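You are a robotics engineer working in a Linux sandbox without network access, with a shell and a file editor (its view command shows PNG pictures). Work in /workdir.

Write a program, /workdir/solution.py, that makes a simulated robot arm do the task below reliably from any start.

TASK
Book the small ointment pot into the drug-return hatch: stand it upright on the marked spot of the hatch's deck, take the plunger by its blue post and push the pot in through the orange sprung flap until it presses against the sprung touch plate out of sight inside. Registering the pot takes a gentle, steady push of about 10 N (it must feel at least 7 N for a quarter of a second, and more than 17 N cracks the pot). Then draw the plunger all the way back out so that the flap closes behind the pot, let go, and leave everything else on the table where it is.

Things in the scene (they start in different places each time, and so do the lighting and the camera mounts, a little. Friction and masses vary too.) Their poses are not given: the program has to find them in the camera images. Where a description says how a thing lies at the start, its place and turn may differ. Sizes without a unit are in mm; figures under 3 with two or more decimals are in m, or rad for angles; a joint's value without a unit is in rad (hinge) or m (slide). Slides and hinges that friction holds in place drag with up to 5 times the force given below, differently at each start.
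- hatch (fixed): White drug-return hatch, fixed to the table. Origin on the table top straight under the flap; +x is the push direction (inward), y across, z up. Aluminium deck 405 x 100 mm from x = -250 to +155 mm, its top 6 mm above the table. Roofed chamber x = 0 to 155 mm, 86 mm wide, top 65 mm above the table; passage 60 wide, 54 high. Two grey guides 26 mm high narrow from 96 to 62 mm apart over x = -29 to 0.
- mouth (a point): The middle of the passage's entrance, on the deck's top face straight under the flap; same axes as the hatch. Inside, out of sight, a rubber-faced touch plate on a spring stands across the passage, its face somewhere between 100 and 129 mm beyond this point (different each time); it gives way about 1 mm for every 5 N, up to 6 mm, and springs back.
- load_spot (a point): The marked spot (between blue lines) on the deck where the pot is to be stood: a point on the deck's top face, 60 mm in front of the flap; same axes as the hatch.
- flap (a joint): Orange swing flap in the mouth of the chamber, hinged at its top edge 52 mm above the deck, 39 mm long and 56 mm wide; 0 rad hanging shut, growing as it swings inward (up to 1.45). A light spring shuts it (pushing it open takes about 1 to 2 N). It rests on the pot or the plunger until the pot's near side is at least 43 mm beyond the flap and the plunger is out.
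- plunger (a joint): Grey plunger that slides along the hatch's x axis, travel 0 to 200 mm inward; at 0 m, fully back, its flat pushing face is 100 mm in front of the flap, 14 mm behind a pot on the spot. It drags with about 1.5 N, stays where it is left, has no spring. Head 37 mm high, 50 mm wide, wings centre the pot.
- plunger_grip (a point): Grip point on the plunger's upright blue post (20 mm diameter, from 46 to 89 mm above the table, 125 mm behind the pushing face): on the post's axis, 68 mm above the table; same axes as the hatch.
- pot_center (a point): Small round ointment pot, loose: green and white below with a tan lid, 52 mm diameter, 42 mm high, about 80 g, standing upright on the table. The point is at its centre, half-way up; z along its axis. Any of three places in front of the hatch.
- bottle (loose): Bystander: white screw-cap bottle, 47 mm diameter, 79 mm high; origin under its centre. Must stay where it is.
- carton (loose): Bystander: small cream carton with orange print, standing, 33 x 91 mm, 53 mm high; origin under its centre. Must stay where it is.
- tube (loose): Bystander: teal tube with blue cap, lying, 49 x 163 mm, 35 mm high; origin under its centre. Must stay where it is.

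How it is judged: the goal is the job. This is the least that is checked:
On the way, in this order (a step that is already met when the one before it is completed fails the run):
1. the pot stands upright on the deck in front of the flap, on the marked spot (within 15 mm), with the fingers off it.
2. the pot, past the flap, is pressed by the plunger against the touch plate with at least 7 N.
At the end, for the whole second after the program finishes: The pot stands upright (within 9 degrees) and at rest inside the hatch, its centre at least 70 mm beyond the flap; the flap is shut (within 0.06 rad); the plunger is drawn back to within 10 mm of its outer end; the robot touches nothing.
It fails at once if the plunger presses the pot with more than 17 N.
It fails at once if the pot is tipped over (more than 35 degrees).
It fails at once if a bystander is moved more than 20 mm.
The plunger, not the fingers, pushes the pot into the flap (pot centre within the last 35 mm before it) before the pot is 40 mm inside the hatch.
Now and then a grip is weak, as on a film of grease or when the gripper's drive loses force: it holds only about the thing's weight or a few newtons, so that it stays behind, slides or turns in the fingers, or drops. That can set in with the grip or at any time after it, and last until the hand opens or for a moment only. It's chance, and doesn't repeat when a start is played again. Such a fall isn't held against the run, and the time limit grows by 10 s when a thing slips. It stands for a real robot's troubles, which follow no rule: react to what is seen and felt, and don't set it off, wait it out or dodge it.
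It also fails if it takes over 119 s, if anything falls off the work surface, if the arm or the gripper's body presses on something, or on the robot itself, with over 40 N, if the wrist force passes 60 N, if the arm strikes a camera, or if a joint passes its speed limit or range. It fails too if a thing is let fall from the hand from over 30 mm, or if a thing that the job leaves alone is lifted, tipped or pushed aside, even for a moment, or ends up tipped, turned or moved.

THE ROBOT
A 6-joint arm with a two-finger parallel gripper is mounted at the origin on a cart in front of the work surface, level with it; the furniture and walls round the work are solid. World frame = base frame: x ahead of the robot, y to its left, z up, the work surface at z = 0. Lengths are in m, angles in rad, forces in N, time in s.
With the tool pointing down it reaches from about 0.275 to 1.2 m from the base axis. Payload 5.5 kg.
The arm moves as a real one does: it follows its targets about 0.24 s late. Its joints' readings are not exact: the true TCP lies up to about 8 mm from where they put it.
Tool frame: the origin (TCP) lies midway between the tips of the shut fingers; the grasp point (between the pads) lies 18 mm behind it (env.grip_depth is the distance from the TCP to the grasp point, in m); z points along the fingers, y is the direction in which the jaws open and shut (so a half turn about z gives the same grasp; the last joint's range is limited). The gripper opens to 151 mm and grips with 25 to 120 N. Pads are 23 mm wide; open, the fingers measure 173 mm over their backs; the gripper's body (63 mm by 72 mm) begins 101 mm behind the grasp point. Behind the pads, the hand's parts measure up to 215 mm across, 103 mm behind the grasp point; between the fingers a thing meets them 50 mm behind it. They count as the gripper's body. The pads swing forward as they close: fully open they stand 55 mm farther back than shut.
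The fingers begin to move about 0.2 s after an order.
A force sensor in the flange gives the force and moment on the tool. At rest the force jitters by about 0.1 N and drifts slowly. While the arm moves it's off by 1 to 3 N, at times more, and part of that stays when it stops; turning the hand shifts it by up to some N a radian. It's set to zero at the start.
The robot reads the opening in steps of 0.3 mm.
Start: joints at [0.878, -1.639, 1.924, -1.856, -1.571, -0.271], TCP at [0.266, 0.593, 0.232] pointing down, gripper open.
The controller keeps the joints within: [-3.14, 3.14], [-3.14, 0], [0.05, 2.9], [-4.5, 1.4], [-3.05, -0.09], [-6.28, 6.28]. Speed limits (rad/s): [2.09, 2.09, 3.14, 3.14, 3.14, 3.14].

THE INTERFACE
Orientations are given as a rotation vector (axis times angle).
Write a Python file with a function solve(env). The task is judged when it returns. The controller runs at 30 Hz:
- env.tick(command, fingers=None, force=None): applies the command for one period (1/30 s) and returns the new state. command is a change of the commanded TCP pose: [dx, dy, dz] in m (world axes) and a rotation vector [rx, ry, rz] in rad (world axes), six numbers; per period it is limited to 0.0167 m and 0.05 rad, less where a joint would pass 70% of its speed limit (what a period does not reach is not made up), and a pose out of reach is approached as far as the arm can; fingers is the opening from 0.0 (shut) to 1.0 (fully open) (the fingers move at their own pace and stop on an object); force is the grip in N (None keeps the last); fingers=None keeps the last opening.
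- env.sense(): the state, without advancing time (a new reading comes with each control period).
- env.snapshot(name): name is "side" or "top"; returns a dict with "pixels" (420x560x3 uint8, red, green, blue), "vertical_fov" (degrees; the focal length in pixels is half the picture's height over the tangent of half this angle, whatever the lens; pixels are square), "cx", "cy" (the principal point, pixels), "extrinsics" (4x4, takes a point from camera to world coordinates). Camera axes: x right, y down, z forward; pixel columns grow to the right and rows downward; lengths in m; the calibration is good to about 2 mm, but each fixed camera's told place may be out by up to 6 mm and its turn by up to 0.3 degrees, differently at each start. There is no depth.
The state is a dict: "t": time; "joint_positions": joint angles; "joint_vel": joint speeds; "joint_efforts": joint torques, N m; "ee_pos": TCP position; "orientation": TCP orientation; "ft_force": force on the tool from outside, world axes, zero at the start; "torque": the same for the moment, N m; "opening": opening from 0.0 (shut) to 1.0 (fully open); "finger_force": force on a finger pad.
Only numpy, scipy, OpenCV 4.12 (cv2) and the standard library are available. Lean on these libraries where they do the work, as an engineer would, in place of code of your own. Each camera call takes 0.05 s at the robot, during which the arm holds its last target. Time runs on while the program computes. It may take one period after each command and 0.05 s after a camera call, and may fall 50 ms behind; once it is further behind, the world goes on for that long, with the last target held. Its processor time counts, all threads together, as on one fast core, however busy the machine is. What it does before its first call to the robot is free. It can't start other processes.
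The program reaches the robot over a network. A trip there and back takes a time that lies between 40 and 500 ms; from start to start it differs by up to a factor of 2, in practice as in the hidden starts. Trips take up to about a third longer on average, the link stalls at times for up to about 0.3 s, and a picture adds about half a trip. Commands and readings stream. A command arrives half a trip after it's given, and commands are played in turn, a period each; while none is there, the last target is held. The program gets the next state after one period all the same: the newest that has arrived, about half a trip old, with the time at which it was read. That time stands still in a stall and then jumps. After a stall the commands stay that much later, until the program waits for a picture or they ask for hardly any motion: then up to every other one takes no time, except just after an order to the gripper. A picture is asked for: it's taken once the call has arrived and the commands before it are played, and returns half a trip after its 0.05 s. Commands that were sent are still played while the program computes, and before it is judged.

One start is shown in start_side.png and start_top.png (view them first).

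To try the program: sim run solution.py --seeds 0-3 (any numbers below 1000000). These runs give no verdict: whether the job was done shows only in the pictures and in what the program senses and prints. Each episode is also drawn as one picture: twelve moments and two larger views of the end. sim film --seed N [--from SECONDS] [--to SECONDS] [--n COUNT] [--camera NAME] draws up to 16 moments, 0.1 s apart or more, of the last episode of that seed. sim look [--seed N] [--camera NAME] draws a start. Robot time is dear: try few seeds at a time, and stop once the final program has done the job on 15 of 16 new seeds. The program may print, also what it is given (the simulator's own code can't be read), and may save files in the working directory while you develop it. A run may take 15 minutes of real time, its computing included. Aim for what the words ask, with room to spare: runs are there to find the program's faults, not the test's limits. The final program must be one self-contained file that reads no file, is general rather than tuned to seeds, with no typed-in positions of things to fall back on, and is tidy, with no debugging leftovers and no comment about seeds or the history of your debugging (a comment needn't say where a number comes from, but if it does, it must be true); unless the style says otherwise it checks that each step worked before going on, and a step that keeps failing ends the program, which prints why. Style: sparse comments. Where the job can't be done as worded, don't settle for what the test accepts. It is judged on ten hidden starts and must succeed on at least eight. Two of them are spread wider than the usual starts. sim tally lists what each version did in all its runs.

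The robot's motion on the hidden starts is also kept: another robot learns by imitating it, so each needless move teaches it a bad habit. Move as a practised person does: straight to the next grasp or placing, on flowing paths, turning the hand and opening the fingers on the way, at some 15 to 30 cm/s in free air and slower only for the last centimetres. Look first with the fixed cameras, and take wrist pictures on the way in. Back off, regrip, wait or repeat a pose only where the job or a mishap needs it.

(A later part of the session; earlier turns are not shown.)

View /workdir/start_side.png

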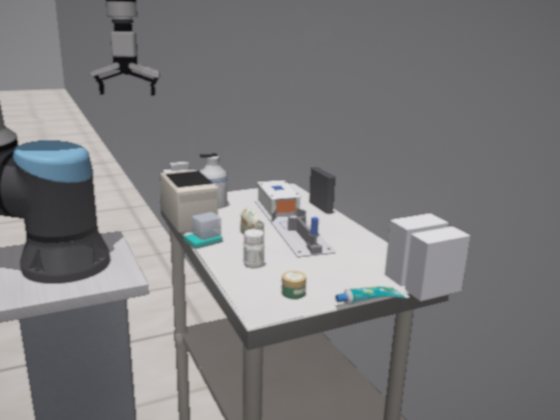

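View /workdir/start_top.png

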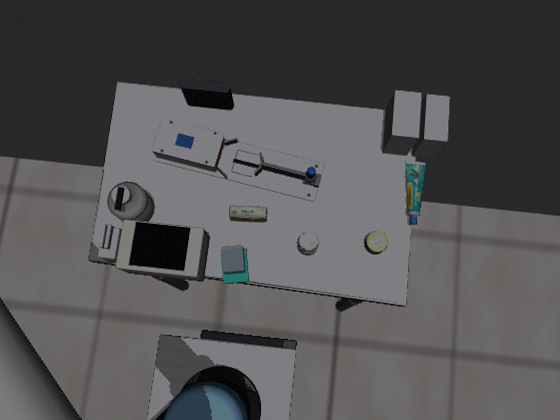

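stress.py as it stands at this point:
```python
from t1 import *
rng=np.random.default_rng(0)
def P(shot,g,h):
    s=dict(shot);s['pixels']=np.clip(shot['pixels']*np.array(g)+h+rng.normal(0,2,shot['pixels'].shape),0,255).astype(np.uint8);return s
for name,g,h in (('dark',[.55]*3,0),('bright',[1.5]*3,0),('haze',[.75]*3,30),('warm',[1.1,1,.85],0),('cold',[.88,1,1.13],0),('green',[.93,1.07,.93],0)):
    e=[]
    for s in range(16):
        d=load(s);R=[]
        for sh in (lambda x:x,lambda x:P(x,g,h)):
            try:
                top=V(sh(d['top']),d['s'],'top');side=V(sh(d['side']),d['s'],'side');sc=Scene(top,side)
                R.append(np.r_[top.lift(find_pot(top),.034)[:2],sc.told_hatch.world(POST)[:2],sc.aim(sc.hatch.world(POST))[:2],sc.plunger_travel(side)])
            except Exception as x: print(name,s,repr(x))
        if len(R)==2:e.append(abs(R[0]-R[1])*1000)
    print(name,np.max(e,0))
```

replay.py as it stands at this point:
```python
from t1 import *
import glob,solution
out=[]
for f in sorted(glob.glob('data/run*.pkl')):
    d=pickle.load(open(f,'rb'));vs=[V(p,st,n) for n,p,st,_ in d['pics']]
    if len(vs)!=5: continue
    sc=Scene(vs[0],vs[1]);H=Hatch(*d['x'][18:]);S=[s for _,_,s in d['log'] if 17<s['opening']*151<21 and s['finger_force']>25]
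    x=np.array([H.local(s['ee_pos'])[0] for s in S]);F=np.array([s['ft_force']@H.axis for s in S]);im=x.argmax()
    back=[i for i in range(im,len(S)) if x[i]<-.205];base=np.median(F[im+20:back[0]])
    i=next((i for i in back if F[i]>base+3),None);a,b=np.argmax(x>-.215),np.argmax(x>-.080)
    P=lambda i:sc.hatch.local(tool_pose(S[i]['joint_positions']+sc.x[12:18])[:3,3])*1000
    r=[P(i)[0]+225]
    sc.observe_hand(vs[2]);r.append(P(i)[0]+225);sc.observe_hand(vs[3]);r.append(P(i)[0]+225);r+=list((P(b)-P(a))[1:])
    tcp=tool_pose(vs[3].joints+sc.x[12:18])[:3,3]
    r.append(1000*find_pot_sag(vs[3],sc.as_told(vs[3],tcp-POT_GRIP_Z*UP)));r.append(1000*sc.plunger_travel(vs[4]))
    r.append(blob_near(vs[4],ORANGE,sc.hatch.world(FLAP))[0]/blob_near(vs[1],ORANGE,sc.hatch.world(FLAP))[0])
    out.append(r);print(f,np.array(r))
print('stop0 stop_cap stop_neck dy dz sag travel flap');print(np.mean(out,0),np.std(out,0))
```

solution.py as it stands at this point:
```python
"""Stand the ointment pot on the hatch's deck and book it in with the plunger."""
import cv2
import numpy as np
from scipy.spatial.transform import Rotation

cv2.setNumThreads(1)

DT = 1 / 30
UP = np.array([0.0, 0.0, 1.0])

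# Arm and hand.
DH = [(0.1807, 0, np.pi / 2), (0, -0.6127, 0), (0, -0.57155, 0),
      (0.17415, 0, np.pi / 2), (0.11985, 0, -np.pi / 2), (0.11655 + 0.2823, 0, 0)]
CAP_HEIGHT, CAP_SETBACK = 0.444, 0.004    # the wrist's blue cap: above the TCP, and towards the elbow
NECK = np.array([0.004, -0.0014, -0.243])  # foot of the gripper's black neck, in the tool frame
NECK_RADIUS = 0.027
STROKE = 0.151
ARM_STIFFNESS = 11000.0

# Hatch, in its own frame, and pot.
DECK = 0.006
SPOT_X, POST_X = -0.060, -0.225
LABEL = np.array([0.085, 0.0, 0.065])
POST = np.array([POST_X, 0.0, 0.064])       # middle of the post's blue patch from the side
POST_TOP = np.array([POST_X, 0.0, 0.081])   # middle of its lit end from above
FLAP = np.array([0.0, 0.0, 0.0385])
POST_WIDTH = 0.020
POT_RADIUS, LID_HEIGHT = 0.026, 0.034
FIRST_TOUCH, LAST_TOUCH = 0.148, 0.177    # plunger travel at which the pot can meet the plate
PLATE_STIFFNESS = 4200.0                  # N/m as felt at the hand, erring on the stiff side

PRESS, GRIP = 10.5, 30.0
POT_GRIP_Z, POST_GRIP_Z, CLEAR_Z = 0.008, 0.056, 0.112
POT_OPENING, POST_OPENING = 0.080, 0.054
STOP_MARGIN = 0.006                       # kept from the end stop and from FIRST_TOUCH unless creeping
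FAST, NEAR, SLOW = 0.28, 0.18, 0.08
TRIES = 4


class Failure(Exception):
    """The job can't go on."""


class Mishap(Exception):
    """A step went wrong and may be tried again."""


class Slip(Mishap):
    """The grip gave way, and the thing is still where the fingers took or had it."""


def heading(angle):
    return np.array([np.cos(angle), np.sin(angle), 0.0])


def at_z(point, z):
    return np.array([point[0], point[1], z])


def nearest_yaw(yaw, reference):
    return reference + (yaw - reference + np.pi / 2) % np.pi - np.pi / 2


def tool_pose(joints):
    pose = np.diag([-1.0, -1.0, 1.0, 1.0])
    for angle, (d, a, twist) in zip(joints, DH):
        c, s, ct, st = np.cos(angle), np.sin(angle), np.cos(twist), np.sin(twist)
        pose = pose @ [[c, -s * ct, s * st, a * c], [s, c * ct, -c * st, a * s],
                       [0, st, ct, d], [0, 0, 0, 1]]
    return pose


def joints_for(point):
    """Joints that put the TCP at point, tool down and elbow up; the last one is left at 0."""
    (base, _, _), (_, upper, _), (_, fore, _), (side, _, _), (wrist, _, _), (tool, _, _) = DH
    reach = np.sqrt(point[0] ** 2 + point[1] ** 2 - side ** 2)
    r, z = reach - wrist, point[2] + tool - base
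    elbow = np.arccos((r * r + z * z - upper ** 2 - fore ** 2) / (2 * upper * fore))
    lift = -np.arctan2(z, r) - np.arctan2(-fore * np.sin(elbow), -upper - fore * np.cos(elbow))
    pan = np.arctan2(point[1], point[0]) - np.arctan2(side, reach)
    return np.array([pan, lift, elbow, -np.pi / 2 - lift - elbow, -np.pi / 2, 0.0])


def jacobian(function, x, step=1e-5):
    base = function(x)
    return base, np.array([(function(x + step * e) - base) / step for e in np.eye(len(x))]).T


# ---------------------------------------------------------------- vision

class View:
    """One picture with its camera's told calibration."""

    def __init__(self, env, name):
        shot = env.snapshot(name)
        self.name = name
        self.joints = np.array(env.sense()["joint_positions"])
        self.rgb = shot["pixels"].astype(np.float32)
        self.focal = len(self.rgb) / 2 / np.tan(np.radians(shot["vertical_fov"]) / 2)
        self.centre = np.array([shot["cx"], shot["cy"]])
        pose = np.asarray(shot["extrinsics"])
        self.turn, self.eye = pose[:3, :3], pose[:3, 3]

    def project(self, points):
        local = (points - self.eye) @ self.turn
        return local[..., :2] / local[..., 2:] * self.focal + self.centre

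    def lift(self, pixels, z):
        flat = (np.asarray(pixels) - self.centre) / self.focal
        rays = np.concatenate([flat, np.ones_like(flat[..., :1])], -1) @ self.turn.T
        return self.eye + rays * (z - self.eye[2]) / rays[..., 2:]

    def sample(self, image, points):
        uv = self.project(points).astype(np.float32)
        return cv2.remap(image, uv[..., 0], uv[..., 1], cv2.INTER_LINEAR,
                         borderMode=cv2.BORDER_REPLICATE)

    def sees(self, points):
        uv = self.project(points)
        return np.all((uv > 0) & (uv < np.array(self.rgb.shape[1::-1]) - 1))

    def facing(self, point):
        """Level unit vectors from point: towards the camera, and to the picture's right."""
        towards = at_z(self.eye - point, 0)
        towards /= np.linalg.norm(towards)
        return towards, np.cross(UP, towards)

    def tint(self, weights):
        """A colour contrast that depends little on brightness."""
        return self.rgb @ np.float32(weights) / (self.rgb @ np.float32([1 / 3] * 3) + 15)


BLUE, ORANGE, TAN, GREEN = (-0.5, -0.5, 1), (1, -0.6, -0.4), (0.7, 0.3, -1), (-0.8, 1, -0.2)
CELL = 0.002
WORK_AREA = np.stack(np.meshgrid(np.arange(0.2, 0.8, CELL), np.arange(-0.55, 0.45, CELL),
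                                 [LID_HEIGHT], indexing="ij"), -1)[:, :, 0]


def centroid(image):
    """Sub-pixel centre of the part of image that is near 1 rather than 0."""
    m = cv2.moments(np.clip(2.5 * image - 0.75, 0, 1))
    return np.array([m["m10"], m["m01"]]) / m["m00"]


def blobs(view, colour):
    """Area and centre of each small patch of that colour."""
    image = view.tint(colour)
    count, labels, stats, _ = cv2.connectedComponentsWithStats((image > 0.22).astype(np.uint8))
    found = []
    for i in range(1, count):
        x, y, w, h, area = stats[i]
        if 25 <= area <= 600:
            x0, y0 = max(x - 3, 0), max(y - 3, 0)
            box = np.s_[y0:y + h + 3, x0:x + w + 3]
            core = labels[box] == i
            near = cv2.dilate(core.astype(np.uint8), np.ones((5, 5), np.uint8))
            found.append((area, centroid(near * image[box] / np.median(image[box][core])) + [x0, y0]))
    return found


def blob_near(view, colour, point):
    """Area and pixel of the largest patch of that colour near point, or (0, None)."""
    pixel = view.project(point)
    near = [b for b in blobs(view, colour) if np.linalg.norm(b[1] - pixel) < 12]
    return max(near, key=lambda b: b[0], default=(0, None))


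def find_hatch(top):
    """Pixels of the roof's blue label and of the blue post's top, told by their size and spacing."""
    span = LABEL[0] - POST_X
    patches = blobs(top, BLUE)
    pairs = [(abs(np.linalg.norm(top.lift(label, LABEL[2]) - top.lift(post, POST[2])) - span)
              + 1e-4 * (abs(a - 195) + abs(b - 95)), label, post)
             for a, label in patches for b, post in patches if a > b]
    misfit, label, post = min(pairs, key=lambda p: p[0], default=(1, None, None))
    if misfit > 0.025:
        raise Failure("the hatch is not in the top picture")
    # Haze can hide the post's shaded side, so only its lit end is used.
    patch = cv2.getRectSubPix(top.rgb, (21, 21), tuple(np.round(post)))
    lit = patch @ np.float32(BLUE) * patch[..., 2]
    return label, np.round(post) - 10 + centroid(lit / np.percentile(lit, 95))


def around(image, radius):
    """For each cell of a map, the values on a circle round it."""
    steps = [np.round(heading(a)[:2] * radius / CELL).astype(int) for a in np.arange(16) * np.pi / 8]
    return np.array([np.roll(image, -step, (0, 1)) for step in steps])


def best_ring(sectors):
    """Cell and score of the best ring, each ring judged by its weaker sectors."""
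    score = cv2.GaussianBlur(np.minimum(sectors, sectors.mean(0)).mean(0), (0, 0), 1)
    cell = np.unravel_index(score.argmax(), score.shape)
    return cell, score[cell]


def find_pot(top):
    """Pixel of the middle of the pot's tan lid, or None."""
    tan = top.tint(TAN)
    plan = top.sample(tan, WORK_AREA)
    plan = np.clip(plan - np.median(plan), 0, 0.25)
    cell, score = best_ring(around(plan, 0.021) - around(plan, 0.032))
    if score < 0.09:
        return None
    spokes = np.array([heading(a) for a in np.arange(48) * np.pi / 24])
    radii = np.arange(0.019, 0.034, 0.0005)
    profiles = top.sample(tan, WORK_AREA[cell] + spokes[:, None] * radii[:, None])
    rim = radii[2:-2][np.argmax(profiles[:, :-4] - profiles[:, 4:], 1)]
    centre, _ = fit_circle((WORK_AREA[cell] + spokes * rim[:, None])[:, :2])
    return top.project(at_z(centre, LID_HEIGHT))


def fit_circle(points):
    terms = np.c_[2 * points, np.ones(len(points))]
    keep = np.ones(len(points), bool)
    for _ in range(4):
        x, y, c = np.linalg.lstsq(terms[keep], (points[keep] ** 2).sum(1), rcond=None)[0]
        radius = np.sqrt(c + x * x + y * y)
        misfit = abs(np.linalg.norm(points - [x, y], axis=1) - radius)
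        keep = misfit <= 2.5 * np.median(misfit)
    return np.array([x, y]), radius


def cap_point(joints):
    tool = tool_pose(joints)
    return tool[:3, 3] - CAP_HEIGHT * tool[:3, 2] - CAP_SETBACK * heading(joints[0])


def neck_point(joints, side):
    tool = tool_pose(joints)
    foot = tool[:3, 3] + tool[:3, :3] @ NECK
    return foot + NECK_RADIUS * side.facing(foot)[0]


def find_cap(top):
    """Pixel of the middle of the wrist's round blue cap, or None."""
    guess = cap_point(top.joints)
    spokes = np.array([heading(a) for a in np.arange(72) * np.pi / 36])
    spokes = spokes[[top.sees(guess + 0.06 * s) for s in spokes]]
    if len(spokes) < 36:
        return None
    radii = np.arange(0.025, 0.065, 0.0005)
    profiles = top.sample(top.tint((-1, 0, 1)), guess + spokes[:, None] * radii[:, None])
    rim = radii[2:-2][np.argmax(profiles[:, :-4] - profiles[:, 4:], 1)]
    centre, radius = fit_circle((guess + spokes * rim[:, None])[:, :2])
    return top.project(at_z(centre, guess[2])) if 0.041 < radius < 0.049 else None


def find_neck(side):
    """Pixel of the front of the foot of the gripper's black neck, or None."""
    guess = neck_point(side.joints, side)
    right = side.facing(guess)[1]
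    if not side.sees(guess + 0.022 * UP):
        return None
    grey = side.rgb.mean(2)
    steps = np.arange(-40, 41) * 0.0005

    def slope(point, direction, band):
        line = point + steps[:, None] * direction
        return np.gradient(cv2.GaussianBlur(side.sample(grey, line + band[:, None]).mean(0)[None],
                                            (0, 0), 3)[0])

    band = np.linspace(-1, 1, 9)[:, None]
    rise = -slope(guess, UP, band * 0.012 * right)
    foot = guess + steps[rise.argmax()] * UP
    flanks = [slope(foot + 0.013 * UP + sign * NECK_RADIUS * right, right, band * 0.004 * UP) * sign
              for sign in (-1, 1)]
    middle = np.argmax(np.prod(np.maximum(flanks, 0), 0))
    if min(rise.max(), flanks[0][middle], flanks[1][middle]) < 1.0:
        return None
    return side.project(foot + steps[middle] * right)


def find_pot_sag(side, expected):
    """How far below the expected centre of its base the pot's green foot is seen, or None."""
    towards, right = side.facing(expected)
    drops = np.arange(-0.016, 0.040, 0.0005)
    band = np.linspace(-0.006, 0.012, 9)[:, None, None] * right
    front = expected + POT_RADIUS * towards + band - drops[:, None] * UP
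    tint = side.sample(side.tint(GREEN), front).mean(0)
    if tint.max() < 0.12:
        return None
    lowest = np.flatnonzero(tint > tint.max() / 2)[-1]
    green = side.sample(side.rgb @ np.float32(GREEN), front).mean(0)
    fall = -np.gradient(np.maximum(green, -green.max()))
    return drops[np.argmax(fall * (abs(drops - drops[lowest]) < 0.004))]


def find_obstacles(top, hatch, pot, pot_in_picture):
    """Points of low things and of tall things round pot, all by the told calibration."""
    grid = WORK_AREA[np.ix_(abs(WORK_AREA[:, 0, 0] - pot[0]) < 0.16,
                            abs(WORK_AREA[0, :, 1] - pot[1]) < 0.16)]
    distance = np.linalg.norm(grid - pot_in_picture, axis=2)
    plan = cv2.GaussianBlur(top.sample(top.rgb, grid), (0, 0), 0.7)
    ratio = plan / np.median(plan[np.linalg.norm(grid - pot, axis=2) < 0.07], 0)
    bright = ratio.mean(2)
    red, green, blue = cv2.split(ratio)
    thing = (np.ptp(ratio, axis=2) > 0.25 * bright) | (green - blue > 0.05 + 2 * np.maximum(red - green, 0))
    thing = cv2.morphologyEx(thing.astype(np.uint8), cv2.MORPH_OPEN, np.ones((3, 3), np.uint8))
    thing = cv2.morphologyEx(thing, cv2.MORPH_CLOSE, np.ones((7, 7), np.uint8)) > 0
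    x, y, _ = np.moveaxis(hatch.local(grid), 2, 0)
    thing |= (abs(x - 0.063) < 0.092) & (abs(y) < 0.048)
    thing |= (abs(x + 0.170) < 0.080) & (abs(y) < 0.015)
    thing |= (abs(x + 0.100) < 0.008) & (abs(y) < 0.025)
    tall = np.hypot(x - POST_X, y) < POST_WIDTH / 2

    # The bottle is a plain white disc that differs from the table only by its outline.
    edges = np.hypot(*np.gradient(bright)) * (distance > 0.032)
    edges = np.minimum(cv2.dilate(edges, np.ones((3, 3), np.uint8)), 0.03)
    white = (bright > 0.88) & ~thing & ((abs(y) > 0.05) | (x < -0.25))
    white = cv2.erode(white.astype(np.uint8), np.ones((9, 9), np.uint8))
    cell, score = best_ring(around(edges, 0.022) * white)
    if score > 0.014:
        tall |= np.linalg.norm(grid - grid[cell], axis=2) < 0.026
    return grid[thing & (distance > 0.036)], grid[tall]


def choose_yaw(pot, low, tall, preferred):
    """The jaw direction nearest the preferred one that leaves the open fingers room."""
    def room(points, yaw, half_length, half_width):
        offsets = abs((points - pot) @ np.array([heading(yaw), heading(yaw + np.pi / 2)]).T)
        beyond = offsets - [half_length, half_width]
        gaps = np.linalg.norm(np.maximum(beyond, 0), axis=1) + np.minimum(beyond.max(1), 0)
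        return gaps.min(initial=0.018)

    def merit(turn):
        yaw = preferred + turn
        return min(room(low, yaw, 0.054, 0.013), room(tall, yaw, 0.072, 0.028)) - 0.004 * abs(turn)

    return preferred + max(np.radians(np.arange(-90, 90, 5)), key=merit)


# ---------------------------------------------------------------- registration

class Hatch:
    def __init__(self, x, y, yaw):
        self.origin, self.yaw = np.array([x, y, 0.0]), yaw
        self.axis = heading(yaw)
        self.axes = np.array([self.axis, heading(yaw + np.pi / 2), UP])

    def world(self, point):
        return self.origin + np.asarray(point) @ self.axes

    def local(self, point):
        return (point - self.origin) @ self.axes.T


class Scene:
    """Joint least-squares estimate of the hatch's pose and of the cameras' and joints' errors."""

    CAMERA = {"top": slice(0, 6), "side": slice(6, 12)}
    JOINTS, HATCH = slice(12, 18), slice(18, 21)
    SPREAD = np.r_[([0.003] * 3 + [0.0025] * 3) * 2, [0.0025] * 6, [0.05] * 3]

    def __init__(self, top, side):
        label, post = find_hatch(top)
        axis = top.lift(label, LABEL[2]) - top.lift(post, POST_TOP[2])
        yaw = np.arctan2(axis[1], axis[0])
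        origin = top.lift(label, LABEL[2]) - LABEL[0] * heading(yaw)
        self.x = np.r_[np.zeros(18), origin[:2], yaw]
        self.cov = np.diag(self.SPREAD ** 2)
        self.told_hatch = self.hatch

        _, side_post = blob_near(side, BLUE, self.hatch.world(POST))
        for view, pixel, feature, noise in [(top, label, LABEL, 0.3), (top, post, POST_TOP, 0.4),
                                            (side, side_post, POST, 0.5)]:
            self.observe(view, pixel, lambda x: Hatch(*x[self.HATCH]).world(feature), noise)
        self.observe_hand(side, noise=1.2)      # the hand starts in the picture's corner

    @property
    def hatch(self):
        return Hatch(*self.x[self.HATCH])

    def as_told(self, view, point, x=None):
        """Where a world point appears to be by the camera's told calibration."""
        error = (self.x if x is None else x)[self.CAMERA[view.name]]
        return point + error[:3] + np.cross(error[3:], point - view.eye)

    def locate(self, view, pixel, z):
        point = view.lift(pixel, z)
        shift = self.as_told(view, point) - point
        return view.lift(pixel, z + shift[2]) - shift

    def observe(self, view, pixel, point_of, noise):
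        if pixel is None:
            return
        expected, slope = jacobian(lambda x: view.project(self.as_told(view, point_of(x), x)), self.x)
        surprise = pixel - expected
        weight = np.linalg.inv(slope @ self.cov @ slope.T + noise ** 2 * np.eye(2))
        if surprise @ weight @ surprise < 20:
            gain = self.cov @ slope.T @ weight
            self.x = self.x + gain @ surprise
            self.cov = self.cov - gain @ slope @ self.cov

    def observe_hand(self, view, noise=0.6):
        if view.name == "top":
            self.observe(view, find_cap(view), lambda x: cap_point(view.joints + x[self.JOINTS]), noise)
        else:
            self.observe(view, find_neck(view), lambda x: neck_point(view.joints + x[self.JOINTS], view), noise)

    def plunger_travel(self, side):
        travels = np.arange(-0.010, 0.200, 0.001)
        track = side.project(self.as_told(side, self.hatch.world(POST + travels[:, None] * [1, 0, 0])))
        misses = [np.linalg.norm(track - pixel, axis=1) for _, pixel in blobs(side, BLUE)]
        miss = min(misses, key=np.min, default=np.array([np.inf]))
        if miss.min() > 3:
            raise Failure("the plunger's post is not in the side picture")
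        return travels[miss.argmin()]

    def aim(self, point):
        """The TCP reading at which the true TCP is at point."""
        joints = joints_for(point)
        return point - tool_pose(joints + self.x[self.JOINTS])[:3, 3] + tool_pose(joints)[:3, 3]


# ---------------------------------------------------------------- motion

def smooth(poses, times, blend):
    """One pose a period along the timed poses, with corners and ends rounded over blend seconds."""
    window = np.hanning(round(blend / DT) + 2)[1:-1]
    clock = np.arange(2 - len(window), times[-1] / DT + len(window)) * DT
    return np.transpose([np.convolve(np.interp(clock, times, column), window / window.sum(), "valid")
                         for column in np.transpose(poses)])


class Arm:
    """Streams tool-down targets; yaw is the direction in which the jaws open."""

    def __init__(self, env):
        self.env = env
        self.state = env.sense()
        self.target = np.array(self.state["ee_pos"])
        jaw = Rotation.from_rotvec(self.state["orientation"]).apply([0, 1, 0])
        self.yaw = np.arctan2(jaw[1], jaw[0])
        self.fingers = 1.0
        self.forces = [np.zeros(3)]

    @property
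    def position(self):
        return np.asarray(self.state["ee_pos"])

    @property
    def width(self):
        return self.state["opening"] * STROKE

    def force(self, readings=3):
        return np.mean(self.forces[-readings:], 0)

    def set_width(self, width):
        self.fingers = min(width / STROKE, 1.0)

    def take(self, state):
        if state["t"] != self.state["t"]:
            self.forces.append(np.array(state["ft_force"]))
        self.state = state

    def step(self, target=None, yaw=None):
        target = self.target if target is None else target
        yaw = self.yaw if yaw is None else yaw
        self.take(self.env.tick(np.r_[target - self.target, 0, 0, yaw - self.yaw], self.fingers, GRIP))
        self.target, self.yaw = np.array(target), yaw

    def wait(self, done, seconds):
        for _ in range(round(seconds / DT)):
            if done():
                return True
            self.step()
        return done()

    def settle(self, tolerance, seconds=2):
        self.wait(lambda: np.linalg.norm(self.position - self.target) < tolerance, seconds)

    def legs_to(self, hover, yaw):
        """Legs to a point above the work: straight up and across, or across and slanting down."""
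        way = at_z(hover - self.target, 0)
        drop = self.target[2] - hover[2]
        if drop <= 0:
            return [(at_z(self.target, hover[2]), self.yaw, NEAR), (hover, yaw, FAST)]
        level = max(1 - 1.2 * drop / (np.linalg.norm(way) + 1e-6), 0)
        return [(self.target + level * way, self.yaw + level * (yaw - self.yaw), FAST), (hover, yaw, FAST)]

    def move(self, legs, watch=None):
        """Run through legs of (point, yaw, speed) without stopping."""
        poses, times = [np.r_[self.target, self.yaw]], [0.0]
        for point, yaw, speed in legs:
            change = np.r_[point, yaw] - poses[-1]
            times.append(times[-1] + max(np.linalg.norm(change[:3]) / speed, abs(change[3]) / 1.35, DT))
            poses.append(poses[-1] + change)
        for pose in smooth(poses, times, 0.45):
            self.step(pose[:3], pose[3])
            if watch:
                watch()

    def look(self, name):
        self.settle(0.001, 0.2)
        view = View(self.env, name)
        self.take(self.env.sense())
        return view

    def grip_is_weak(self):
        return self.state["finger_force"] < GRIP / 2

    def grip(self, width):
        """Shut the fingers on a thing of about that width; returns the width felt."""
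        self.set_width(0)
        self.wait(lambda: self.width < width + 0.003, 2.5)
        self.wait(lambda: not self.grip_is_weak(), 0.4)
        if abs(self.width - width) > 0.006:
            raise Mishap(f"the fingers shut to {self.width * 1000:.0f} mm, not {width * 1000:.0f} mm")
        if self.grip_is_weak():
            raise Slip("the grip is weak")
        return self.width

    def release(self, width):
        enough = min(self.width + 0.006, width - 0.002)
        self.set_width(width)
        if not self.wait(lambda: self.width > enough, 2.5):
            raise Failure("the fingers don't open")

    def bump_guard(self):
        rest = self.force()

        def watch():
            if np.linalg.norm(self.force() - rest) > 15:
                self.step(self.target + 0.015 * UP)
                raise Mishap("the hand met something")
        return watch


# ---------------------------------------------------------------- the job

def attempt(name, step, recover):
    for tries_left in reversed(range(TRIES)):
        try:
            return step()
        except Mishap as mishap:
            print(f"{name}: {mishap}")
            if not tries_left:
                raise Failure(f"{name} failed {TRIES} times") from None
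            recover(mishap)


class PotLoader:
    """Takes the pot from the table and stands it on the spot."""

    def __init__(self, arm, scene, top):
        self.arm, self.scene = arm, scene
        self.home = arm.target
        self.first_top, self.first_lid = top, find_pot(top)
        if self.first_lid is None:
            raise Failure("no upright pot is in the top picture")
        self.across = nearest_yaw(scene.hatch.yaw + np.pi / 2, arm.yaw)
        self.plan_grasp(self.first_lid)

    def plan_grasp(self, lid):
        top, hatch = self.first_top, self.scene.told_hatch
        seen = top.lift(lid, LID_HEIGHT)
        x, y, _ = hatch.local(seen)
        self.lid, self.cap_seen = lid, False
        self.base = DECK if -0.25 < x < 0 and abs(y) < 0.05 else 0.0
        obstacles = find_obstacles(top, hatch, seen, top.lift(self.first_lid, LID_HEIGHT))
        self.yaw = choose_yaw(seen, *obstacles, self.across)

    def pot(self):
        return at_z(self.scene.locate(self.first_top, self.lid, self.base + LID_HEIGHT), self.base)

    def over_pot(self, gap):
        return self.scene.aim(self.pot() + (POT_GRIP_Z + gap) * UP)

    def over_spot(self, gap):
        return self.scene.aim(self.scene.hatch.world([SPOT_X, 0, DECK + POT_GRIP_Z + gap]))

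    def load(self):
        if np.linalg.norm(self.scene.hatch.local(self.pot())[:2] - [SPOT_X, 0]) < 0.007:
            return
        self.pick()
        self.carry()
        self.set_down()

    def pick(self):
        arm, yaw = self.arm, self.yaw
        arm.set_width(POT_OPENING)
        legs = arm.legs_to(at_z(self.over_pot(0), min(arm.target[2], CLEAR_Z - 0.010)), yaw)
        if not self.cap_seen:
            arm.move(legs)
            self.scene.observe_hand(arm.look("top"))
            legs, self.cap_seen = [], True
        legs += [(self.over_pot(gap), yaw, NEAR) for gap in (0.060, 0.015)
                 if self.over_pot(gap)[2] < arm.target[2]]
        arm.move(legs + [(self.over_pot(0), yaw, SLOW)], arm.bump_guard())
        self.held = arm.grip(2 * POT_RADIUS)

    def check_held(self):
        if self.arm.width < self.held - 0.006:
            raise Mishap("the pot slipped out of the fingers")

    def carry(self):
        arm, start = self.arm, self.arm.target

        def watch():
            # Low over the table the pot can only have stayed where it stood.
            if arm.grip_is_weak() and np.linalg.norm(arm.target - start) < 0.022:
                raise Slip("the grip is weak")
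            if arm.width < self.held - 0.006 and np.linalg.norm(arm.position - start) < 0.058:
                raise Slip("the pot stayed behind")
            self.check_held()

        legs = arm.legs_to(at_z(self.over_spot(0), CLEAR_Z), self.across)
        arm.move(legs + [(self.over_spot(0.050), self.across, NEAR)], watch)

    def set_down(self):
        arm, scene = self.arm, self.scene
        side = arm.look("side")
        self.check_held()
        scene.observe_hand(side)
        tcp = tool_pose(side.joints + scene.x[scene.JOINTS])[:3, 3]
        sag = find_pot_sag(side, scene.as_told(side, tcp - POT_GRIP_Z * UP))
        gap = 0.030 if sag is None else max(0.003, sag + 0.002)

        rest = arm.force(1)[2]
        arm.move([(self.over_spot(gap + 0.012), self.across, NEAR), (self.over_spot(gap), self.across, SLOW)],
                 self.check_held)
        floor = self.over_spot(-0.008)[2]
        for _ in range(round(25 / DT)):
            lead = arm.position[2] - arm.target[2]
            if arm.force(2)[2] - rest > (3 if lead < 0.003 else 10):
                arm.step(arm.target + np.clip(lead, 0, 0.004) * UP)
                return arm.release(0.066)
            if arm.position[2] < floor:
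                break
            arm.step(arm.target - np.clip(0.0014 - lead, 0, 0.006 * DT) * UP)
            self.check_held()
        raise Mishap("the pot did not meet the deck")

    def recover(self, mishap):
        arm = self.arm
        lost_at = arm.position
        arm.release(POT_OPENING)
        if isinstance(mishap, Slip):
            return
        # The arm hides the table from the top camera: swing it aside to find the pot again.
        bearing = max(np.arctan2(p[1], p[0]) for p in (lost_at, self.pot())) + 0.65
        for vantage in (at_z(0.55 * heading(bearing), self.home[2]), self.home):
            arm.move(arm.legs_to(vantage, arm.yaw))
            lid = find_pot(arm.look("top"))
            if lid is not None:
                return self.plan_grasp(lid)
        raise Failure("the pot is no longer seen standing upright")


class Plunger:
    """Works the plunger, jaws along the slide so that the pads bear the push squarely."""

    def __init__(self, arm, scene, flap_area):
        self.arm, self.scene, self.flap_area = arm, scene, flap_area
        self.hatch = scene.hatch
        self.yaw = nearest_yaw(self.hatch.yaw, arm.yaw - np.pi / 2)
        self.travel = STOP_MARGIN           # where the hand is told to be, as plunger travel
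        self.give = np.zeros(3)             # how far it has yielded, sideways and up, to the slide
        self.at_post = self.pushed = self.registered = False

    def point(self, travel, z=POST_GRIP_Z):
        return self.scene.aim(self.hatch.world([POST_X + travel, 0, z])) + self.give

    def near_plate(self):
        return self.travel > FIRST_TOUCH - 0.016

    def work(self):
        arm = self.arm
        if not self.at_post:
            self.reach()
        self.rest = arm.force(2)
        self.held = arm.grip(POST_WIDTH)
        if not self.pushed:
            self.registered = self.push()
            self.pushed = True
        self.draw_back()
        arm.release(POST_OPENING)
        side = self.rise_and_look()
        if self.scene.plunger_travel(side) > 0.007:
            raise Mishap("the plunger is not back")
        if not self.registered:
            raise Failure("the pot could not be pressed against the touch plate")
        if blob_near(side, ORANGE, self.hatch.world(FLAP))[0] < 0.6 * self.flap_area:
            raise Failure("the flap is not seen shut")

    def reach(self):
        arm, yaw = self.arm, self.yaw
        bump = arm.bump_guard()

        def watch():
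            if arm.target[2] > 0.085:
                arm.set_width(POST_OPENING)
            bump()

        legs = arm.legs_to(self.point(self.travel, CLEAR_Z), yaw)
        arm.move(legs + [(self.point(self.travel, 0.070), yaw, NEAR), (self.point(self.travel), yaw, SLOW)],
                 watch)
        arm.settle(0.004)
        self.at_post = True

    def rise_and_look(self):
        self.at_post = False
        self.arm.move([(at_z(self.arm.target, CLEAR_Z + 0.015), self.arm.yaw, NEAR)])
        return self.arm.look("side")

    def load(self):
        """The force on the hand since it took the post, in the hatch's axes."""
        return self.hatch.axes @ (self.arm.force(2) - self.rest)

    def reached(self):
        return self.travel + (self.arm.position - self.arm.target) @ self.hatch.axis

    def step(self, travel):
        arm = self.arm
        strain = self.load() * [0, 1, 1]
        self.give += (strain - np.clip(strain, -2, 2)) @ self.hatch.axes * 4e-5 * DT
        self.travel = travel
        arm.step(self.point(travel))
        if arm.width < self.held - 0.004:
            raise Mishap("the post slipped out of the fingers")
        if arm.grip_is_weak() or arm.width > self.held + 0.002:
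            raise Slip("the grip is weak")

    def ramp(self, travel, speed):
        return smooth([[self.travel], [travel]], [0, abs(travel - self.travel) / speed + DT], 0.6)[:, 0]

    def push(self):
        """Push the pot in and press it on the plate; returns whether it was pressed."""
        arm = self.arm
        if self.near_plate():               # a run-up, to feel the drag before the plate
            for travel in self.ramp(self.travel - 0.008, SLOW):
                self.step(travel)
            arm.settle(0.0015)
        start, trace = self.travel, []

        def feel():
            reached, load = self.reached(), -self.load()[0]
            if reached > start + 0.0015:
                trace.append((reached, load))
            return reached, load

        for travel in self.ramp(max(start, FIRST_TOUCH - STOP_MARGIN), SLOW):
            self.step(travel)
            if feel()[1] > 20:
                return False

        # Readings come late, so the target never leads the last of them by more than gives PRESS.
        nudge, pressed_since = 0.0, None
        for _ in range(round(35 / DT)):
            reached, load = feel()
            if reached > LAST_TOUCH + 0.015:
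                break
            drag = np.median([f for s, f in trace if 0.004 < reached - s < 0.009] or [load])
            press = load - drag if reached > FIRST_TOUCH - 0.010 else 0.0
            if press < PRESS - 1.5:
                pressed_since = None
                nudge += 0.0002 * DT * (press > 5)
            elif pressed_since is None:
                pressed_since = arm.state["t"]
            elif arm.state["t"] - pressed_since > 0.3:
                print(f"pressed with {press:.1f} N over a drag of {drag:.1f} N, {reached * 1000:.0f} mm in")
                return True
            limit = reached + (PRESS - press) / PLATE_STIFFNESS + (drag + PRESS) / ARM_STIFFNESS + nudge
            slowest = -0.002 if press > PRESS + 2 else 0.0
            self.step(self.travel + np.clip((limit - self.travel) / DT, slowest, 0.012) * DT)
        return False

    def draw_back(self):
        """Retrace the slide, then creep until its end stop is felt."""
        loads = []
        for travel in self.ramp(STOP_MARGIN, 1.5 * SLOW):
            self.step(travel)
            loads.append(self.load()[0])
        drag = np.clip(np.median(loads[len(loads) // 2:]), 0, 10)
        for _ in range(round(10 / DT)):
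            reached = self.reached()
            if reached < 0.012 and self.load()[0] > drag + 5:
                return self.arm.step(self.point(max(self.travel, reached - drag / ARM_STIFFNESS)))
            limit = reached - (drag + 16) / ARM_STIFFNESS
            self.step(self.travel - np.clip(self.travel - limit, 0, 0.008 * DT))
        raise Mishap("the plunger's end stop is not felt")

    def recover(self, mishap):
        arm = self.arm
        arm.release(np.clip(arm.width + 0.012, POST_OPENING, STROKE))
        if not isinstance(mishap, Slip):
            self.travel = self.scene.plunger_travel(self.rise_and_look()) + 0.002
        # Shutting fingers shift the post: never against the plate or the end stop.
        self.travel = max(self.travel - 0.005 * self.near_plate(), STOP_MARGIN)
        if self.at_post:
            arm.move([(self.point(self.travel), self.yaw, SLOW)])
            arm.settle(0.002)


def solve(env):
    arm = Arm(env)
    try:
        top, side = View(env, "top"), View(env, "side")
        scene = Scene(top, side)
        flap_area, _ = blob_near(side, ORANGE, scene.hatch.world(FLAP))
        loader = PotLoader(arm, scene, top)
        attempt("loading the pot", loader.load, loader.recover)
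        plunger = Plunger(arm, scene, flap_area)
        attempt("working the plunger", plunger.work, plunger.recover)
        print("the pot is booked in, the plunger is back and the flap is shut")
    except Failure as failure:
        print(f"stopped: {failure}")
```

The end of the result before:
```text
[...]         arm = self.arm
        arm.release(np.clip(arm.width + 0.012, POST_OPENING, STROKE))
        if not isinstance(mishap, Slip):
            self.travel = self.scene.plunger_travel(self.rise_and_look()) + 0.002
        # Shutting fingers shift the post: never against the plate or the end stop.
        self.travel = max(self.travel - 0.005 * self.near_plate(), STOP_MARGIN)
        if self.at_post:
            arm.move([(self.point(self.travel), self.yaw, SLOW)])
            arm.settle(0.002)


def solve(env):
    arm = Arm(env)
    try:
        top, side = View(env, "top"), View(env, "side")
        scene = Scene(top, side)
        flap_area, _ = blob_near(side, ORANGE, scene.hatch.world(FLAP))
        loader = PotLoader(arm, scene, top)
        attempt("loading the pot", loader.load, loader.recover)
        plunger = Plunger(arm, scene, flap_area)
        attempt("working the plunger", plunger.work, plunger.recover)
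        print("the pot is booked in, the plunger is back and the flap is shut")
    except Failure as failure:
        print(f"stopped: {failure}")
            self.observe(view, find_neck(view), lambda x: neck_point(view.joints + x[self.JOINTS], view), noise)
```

```bash
cd /workdir; python3 - <<'E'
s=open('solution.py').read()
def rep(a,b):
    global s
    assert s.count(a)==1,(a,s.count(a)); s=s.replace(a,b)
a=s.index("BLUE, ORANGE, TAN");b=s.index("def centroid")
blk=s[a:b]; s=s[:a]+s[b:]
rep('class View:\n    """One picture with its camera\'s told calibration."""',blk+'class View:\n    """One picture, white-balanced on the work area, with its camera\'s told calibration."""')
rep('''        self.turn, self.eye = pose[:3, :3], pose[:3, 3]
''','''        self.turn, self.eye = pose[:3, :3], pose[:3, 3]
        colours = self.sample(self.rgb, WORK_AREA[::8, ::8]).reshape(-1, 3) + 1
        self.rgb /= np.median(colours / colours.mean(1, keepdims=True), 0)
''')
rep('''        rest = self.force()

        def watch():
            if np.linalg.norm(self.force() - rest) > 15:''','''        rest = self.force(1)

        def watch():
            if np.linalg.norm(self.force(3) - rest) > 20:''')
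rep("def force(self, readings=3):","def force(self, readings):")
rep('''            self.observe(view, find_neck(view), lambda x: neck_point(view.joints + x[self.JOINTS], view), noise)''',
'''            self.observe(view, find_neck(view), lambda x: neck_point(joints(x), view), noise)''')
rep("cap_point(view.joints + x[self.JOINTS])","cap_point(joints(x))")
rep('''        if view.name == "top":
''','''        def joints(x):
            return view.joints + x[self.JOINTS]

        if view.name == "top":
''')
import re
head,tail=s.split("class Failure",1)
head="\n".join((lambda m:m.group(1).ljust(44)+m.group(2) if m else l)(re.match(r"^([A-Z].*?)\s+(# .*)$",l)) for l in head.split("\n"))
open('solution.py','w').write(head+"class Failure"+tail)
E
python3 stress.py; python3 replay.py | tail -2; python3 t1.py | cut -c1-110 | sed -n 5,20p; sed -n '10,40p;350,470p' solution.py
```

View /workdir/pics/z.png

```text
dark [0.53 0.47 0.18 0.18 0.29 0.29 0.  ]
bright [0.2  0.24 0.05 0.07 0.31 0.22 1.  ]
haze [1.09 0.73 0.9  0.19 0.65 0.46 0.  ]
warm [0.45 0.35 0.13 0.08 0.22 0.11 0.  ]
cold [0.26 0.61 0.08 0.05 0.13 0.19 0.  ]
green [0.39 0.12 0.09 0.07 0.22 0.13 0.  ]
stop0 stop_cap stop_neck dy dz sag travel flap
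[ 0.68  1.75  1.95  0.17  0.05  1.79 -1.08  1.  ] [2.48 2.11 1.93 0.38 0.07 2.52 0.76 0.01]
   top [0. 0.]   top [0.26 0.04]   side [-3.    1.01]   side [ 1.03 -0.72]  0 0.13 -33.0 [202, 364, 100, 76, 2
   top [-0. -0.]   top [-0.09  0.01]   side [4.41 0.98]   side [-0.21  0.18]  1 0.09 8.0 [106, 34, 364, 212, 3
   top [0. 0.]   top [0.18 0.02]   side [-3.01 -2.37]   side [-0.31 -0.74]  2 0.08 -7.0 [197, 349, 105, 68, 27
   top [0. 0.]   top [-0.2   0.01]   side [-0.86 -0.51]   side [1.66 3.26]  3 0.09 2.0 [98, 201, 369, 71, 284]
   top [-0. -0.]   top [-0.64 -0.03]   side [ 1.36 -0.29]   side [-1.85 -0.32]  4 0.10 -7.0 [244, 215, 97, 91,
   top [-0. -0.]   top [-0.51 -0.01]   side [-1.76 -2.32]   side [-1.41 -0.61]  5 0.10 -4.0 [186, 204, 93, 85,
   top [0. 0.]   top [0.32 0.03]   side [-0.47 -2.47]   side [0.88 0.66]  6 0.11 -2.0 [233, 205, 56, 82, 62, 2
   top [ 0. -0.]   top [0.35 0.02]   side [-3.   -2.35]   side [-0.94  1.7 ]  7 0.10 -4.0 [217, 359, 100, 75, 
   top [-0.  0.]   top [ 0.3  -0.05]   side [ 1.24 -0.32]   side [0.7  1.64]  8 0.11 -50.0 [95, 186, 198, 74, 
   top [ 0. -0.]   top [ 0.03 -0.  ]   side [-5.73 -0.88]   side [-0.43 -0.6 ]  9 0.12 5.0 [98, 203, 332, 69, 
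   top [-0. -0.]   top [ 0.04 -0.  ]   side [-2.   -2.58]   side [-0.39  0.06]  10 0.10 -6.0 [341, 91, 200, 31
   top [-0.  0.]   top [-0.3  -0.04]   side [ 1.57 -3.93]   side [-2.38  0.75]  11 0.11 -23.0 [348, 204, 106, 
   top [ 0. -0.]   top [-0.08 -0.01]   side [-3.25 -0.21]   side [-2.    0.42]  12 0.10 -1.0 [339, 200, 89, 62
   top [0. 0.]   top [0.6  0.03]   side [-2.13 -0.03]   side [ 0.41 -0.98]  13 0.09 -4.0 [207, 96, 322, 66, 26
   top [ 0. -0.]   top [-0.02  0.  ]   side [ 0.24 -0.04]   side [-2.33  0.89]  14 0.10 7.0 [105, 34, 205, 37,
   top [0. 0.]   top [0.28 0.05]   side [-0.3   1.14]   side [ 0.16 -0.15]  15 0.11 -8.0 [206, 320, 69, 61, 26

# Arm and hand.
DH = [(0.1807, 0, np.pi / 2), (0, -0.6127, 0), (0, -0.57155, 0),
      (0.17415, 0, np.pi / 2), (0.11985, 0, -np.pi / 2), (0.11655 + 0.2823, 0, 0)]
CAP_HEIGHT, CAP_SETBACK = 0.444, 0.004      # the wrist's blue cap: above the TCP, and towards the elbow
NECK = np.array([0.004, -0.0014, -0.243])   # foot of the gripper's black neck, in the tool frame
NECK_RADIUS = 0.027
STROKE = 0.151
ARM_STIFFNESS = 11000.0

# Hatch, in its own frame, and pot.
DECK = 0.006
SPOT_X, POST_X = -0.060, -0.225
LABEL = np.array([0.085, 0.0, 0.065])
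POST = np.array([POST_X, 0.0, 0.064])       # middle of the post's blue patch from the side
POST_TOP = np.array([POST_X, 0.0, 0.081])   # middle of its lit end from above
FLAP = np.array([0.0, 0.0, 0.0385])
POST_WIDTH = 0.020
POT_RADIUS, LID_HEIGHT = 0.026, 0.034
FIRST_TOUCH, LAST_TOUCH = 0.148, 0.177      # plunger travel at which the pot can meet the plate
PLATE_STIFFNESS = 4200.0                    # N/m as felt at the hand, erring on the stiff side

PRESS, GRIP = 10.5, 30.0
POT_GRIP_Z, POST_GRIP_Z, CLEAR_Z = 0.008, 0.056, 0.112
POT_OPENING, POST_OPENING = 0.080, 0.054
STOP_MARGIN = 0.006                         # kept from the end stop and from FIRST_TOUCH unless creeping
FAST, NEAR, SLOW = 0.28, 0.18, 0.08
TRIES = 4


class Failure(Exception):
class Scene:
    """Joint least-squares estimate of the hatch's pose and of the cameras' and joints' errors."""

    CAMERA = {"top": slice(0, 6), "side": slice(6, 12)}
    JOINTS, HATCH = slice(12, 18), slice(18, 21)
    SPREAD = np.r_[([0.003] * 3 + [0.0025] * 3) * 2, [0.0025] * 6, [0.05] * 3]

    def __init__(self, top, side):
        label, post = find_hatch(top)
        axis = top.lift(label, LABEL[2]) - top.lift(post, POST_TOP[2])
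        yaw = np.arctan2(axis[1], axis[0])
        origin = top.lift(label, LABEL[2]) - LABEL[0] * heading(yaw)
        self.x = np.r_[np.zeros(18), origin[:2], yaw]
        self.cov = np.diag(self.SPREAD ** 2)
        self.told_hatch = self.hatch

        _, side_post = blob_near(side, BLUE, self.hatch.world(POST))
        for view, pixel, feature, noise in [(top, label, LABEL, 0.3), (top, post, POST_TOP, 0.4),
                                            (side, side_post, POST, 0.5)]:
            self.observe(view, pixel, lambda x: Hatch(*x[self.HATCH]).world(feature), noise)
        self.observe_hand(side, noise=1.2)      # the hand starts in the picture's corner

    @property
    def hatch(self):
        return Hatch(*self.x[self.HATCH])

    def as_told(self, view, point, x=None):
        """Where a world point appears to be by the camera's told calibration."""
        error = (self.x if x is None else x)[self.CAMERA[view.name]]
        return point + error[:3] + np.cross(error[3:], point - view.eye)

    def locate(self, view, pixel, z):
        point = view.lift(pixel, z)
        shift = self.as_told(view, point) - point
        return view.lift(pixel, z + shift[2]) - shift

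    def observe(self, view, pixel, point_of, noise):
        if pixel is None:
            return
        expected, slope = jacobian(lambda x: view.project(self.as_told(view, point_of(x), x)), self.x)
        surprise = pixel - expected
        weight = np.linalg.inv(slope @ self.cov @ slope.T + noise ** 2 * np.eye(2))
        if surprise @ weight @ surprise < 20:
            gain = self.cov @ slope.T @ weight
            self.x = self.x + gain @ surprise
            self.cov = self.cov - gain @ slope @ self.cov

    def observe_hand(self, view, noise=0.6):
        def joints(x):
            return view.joints + x[self.JOINTS]

        if view.name == "top":
            self.observe(view, find_cap(view), lambda x: cap_point(joints(x)), noise)
        else:
            self.observe(view, find_neck(view), lambda x: neck_point(joints(x), view), noise)

    def plunger_travel(self, side):
        travels = np.arange(-0.010, 0.200, 0.001)
        track = side.project(self.as_told(side, self.hatch.world(POST + travels[:, None] * [1, 0, 0])))
        misses = [np.linalg.norm(track - pixel, axis=1) for _, pixel in blobs(side, BLUE)]
        miss = min(misses, key=np.min, default=np.array([np.inf]))
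        if miss.min() > 3:
            raise Failure("the plunger's post is not in the side picture")
        return travels[miss.argmin()]

    def aim(self, point):
        """The TCP reading at which the true TCP is at point."""
        joints = joints_for(point)
        return point - tool_pose(joints + self.x[self.JOINTS])[:3, 3] + tool_pose(joints)[:3, 3]


# ---------------------------------------------------------------- motion

def smooth(poses, times, blend):
    """One pose a period along the timed poses, with corners and ends rounded over blend seconds."""
    window = np.hanning(round(blend / DT) + 2)[1:-1]
    clock = np.arange(2 - len(window), times[-1] / DT + len(window)) * DT
    return np.transpose([np.convolve(np.interp(clock, times, column), window / window.sum(), "valid")
                         for column in np.transpose(poses)])


class Arm:
    """Streams tool-down targets; yaw is the direction in which the jaws open."""

    def __init__(self, env):
        self.env = env
        self.state = env.sense()
        self.target = np.array(self.state["ee_pos"])
        jaw = Rotation.from_rotvec(self.state["orientation"]).apply([0, 1, 0])
        self.yaw = np.arctan2(jaw[1], jaw[0])
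        self.fingers = 1.0
        self.forces = [np.zeros(3)]

    @property
    def position(self):
        return np.asarray(self.state["ee_pos"])

    @property
    def width(self):
        return self.state["opening"] * STROKE

    def force(self, readings):
        return np.mean(self.forces[-readings:], 0)

    def set_width(self, width):
        self.fingers = min(width / STROKE, 1.0)

    def take(self, state):
        if state["t"] != self.state["t"]:
            self.forces.append(np.array(state["ft_force"]))
        self.state = state

    def step(self, target=None, yaw=None):
        target = self.target if target is None else target
        yaw = self.yaw if yaw is None else yaw
        self.take(self.env.tick(np.r_[target - self.target, 0, 0, yaw - self.yaw], self.fingers, GRIP))
        self.target, self.yaw = np.array(target), yaw

    def wait(self, done, seconds):
        for _ in range(round(seconds / DT)):
            if done():
```

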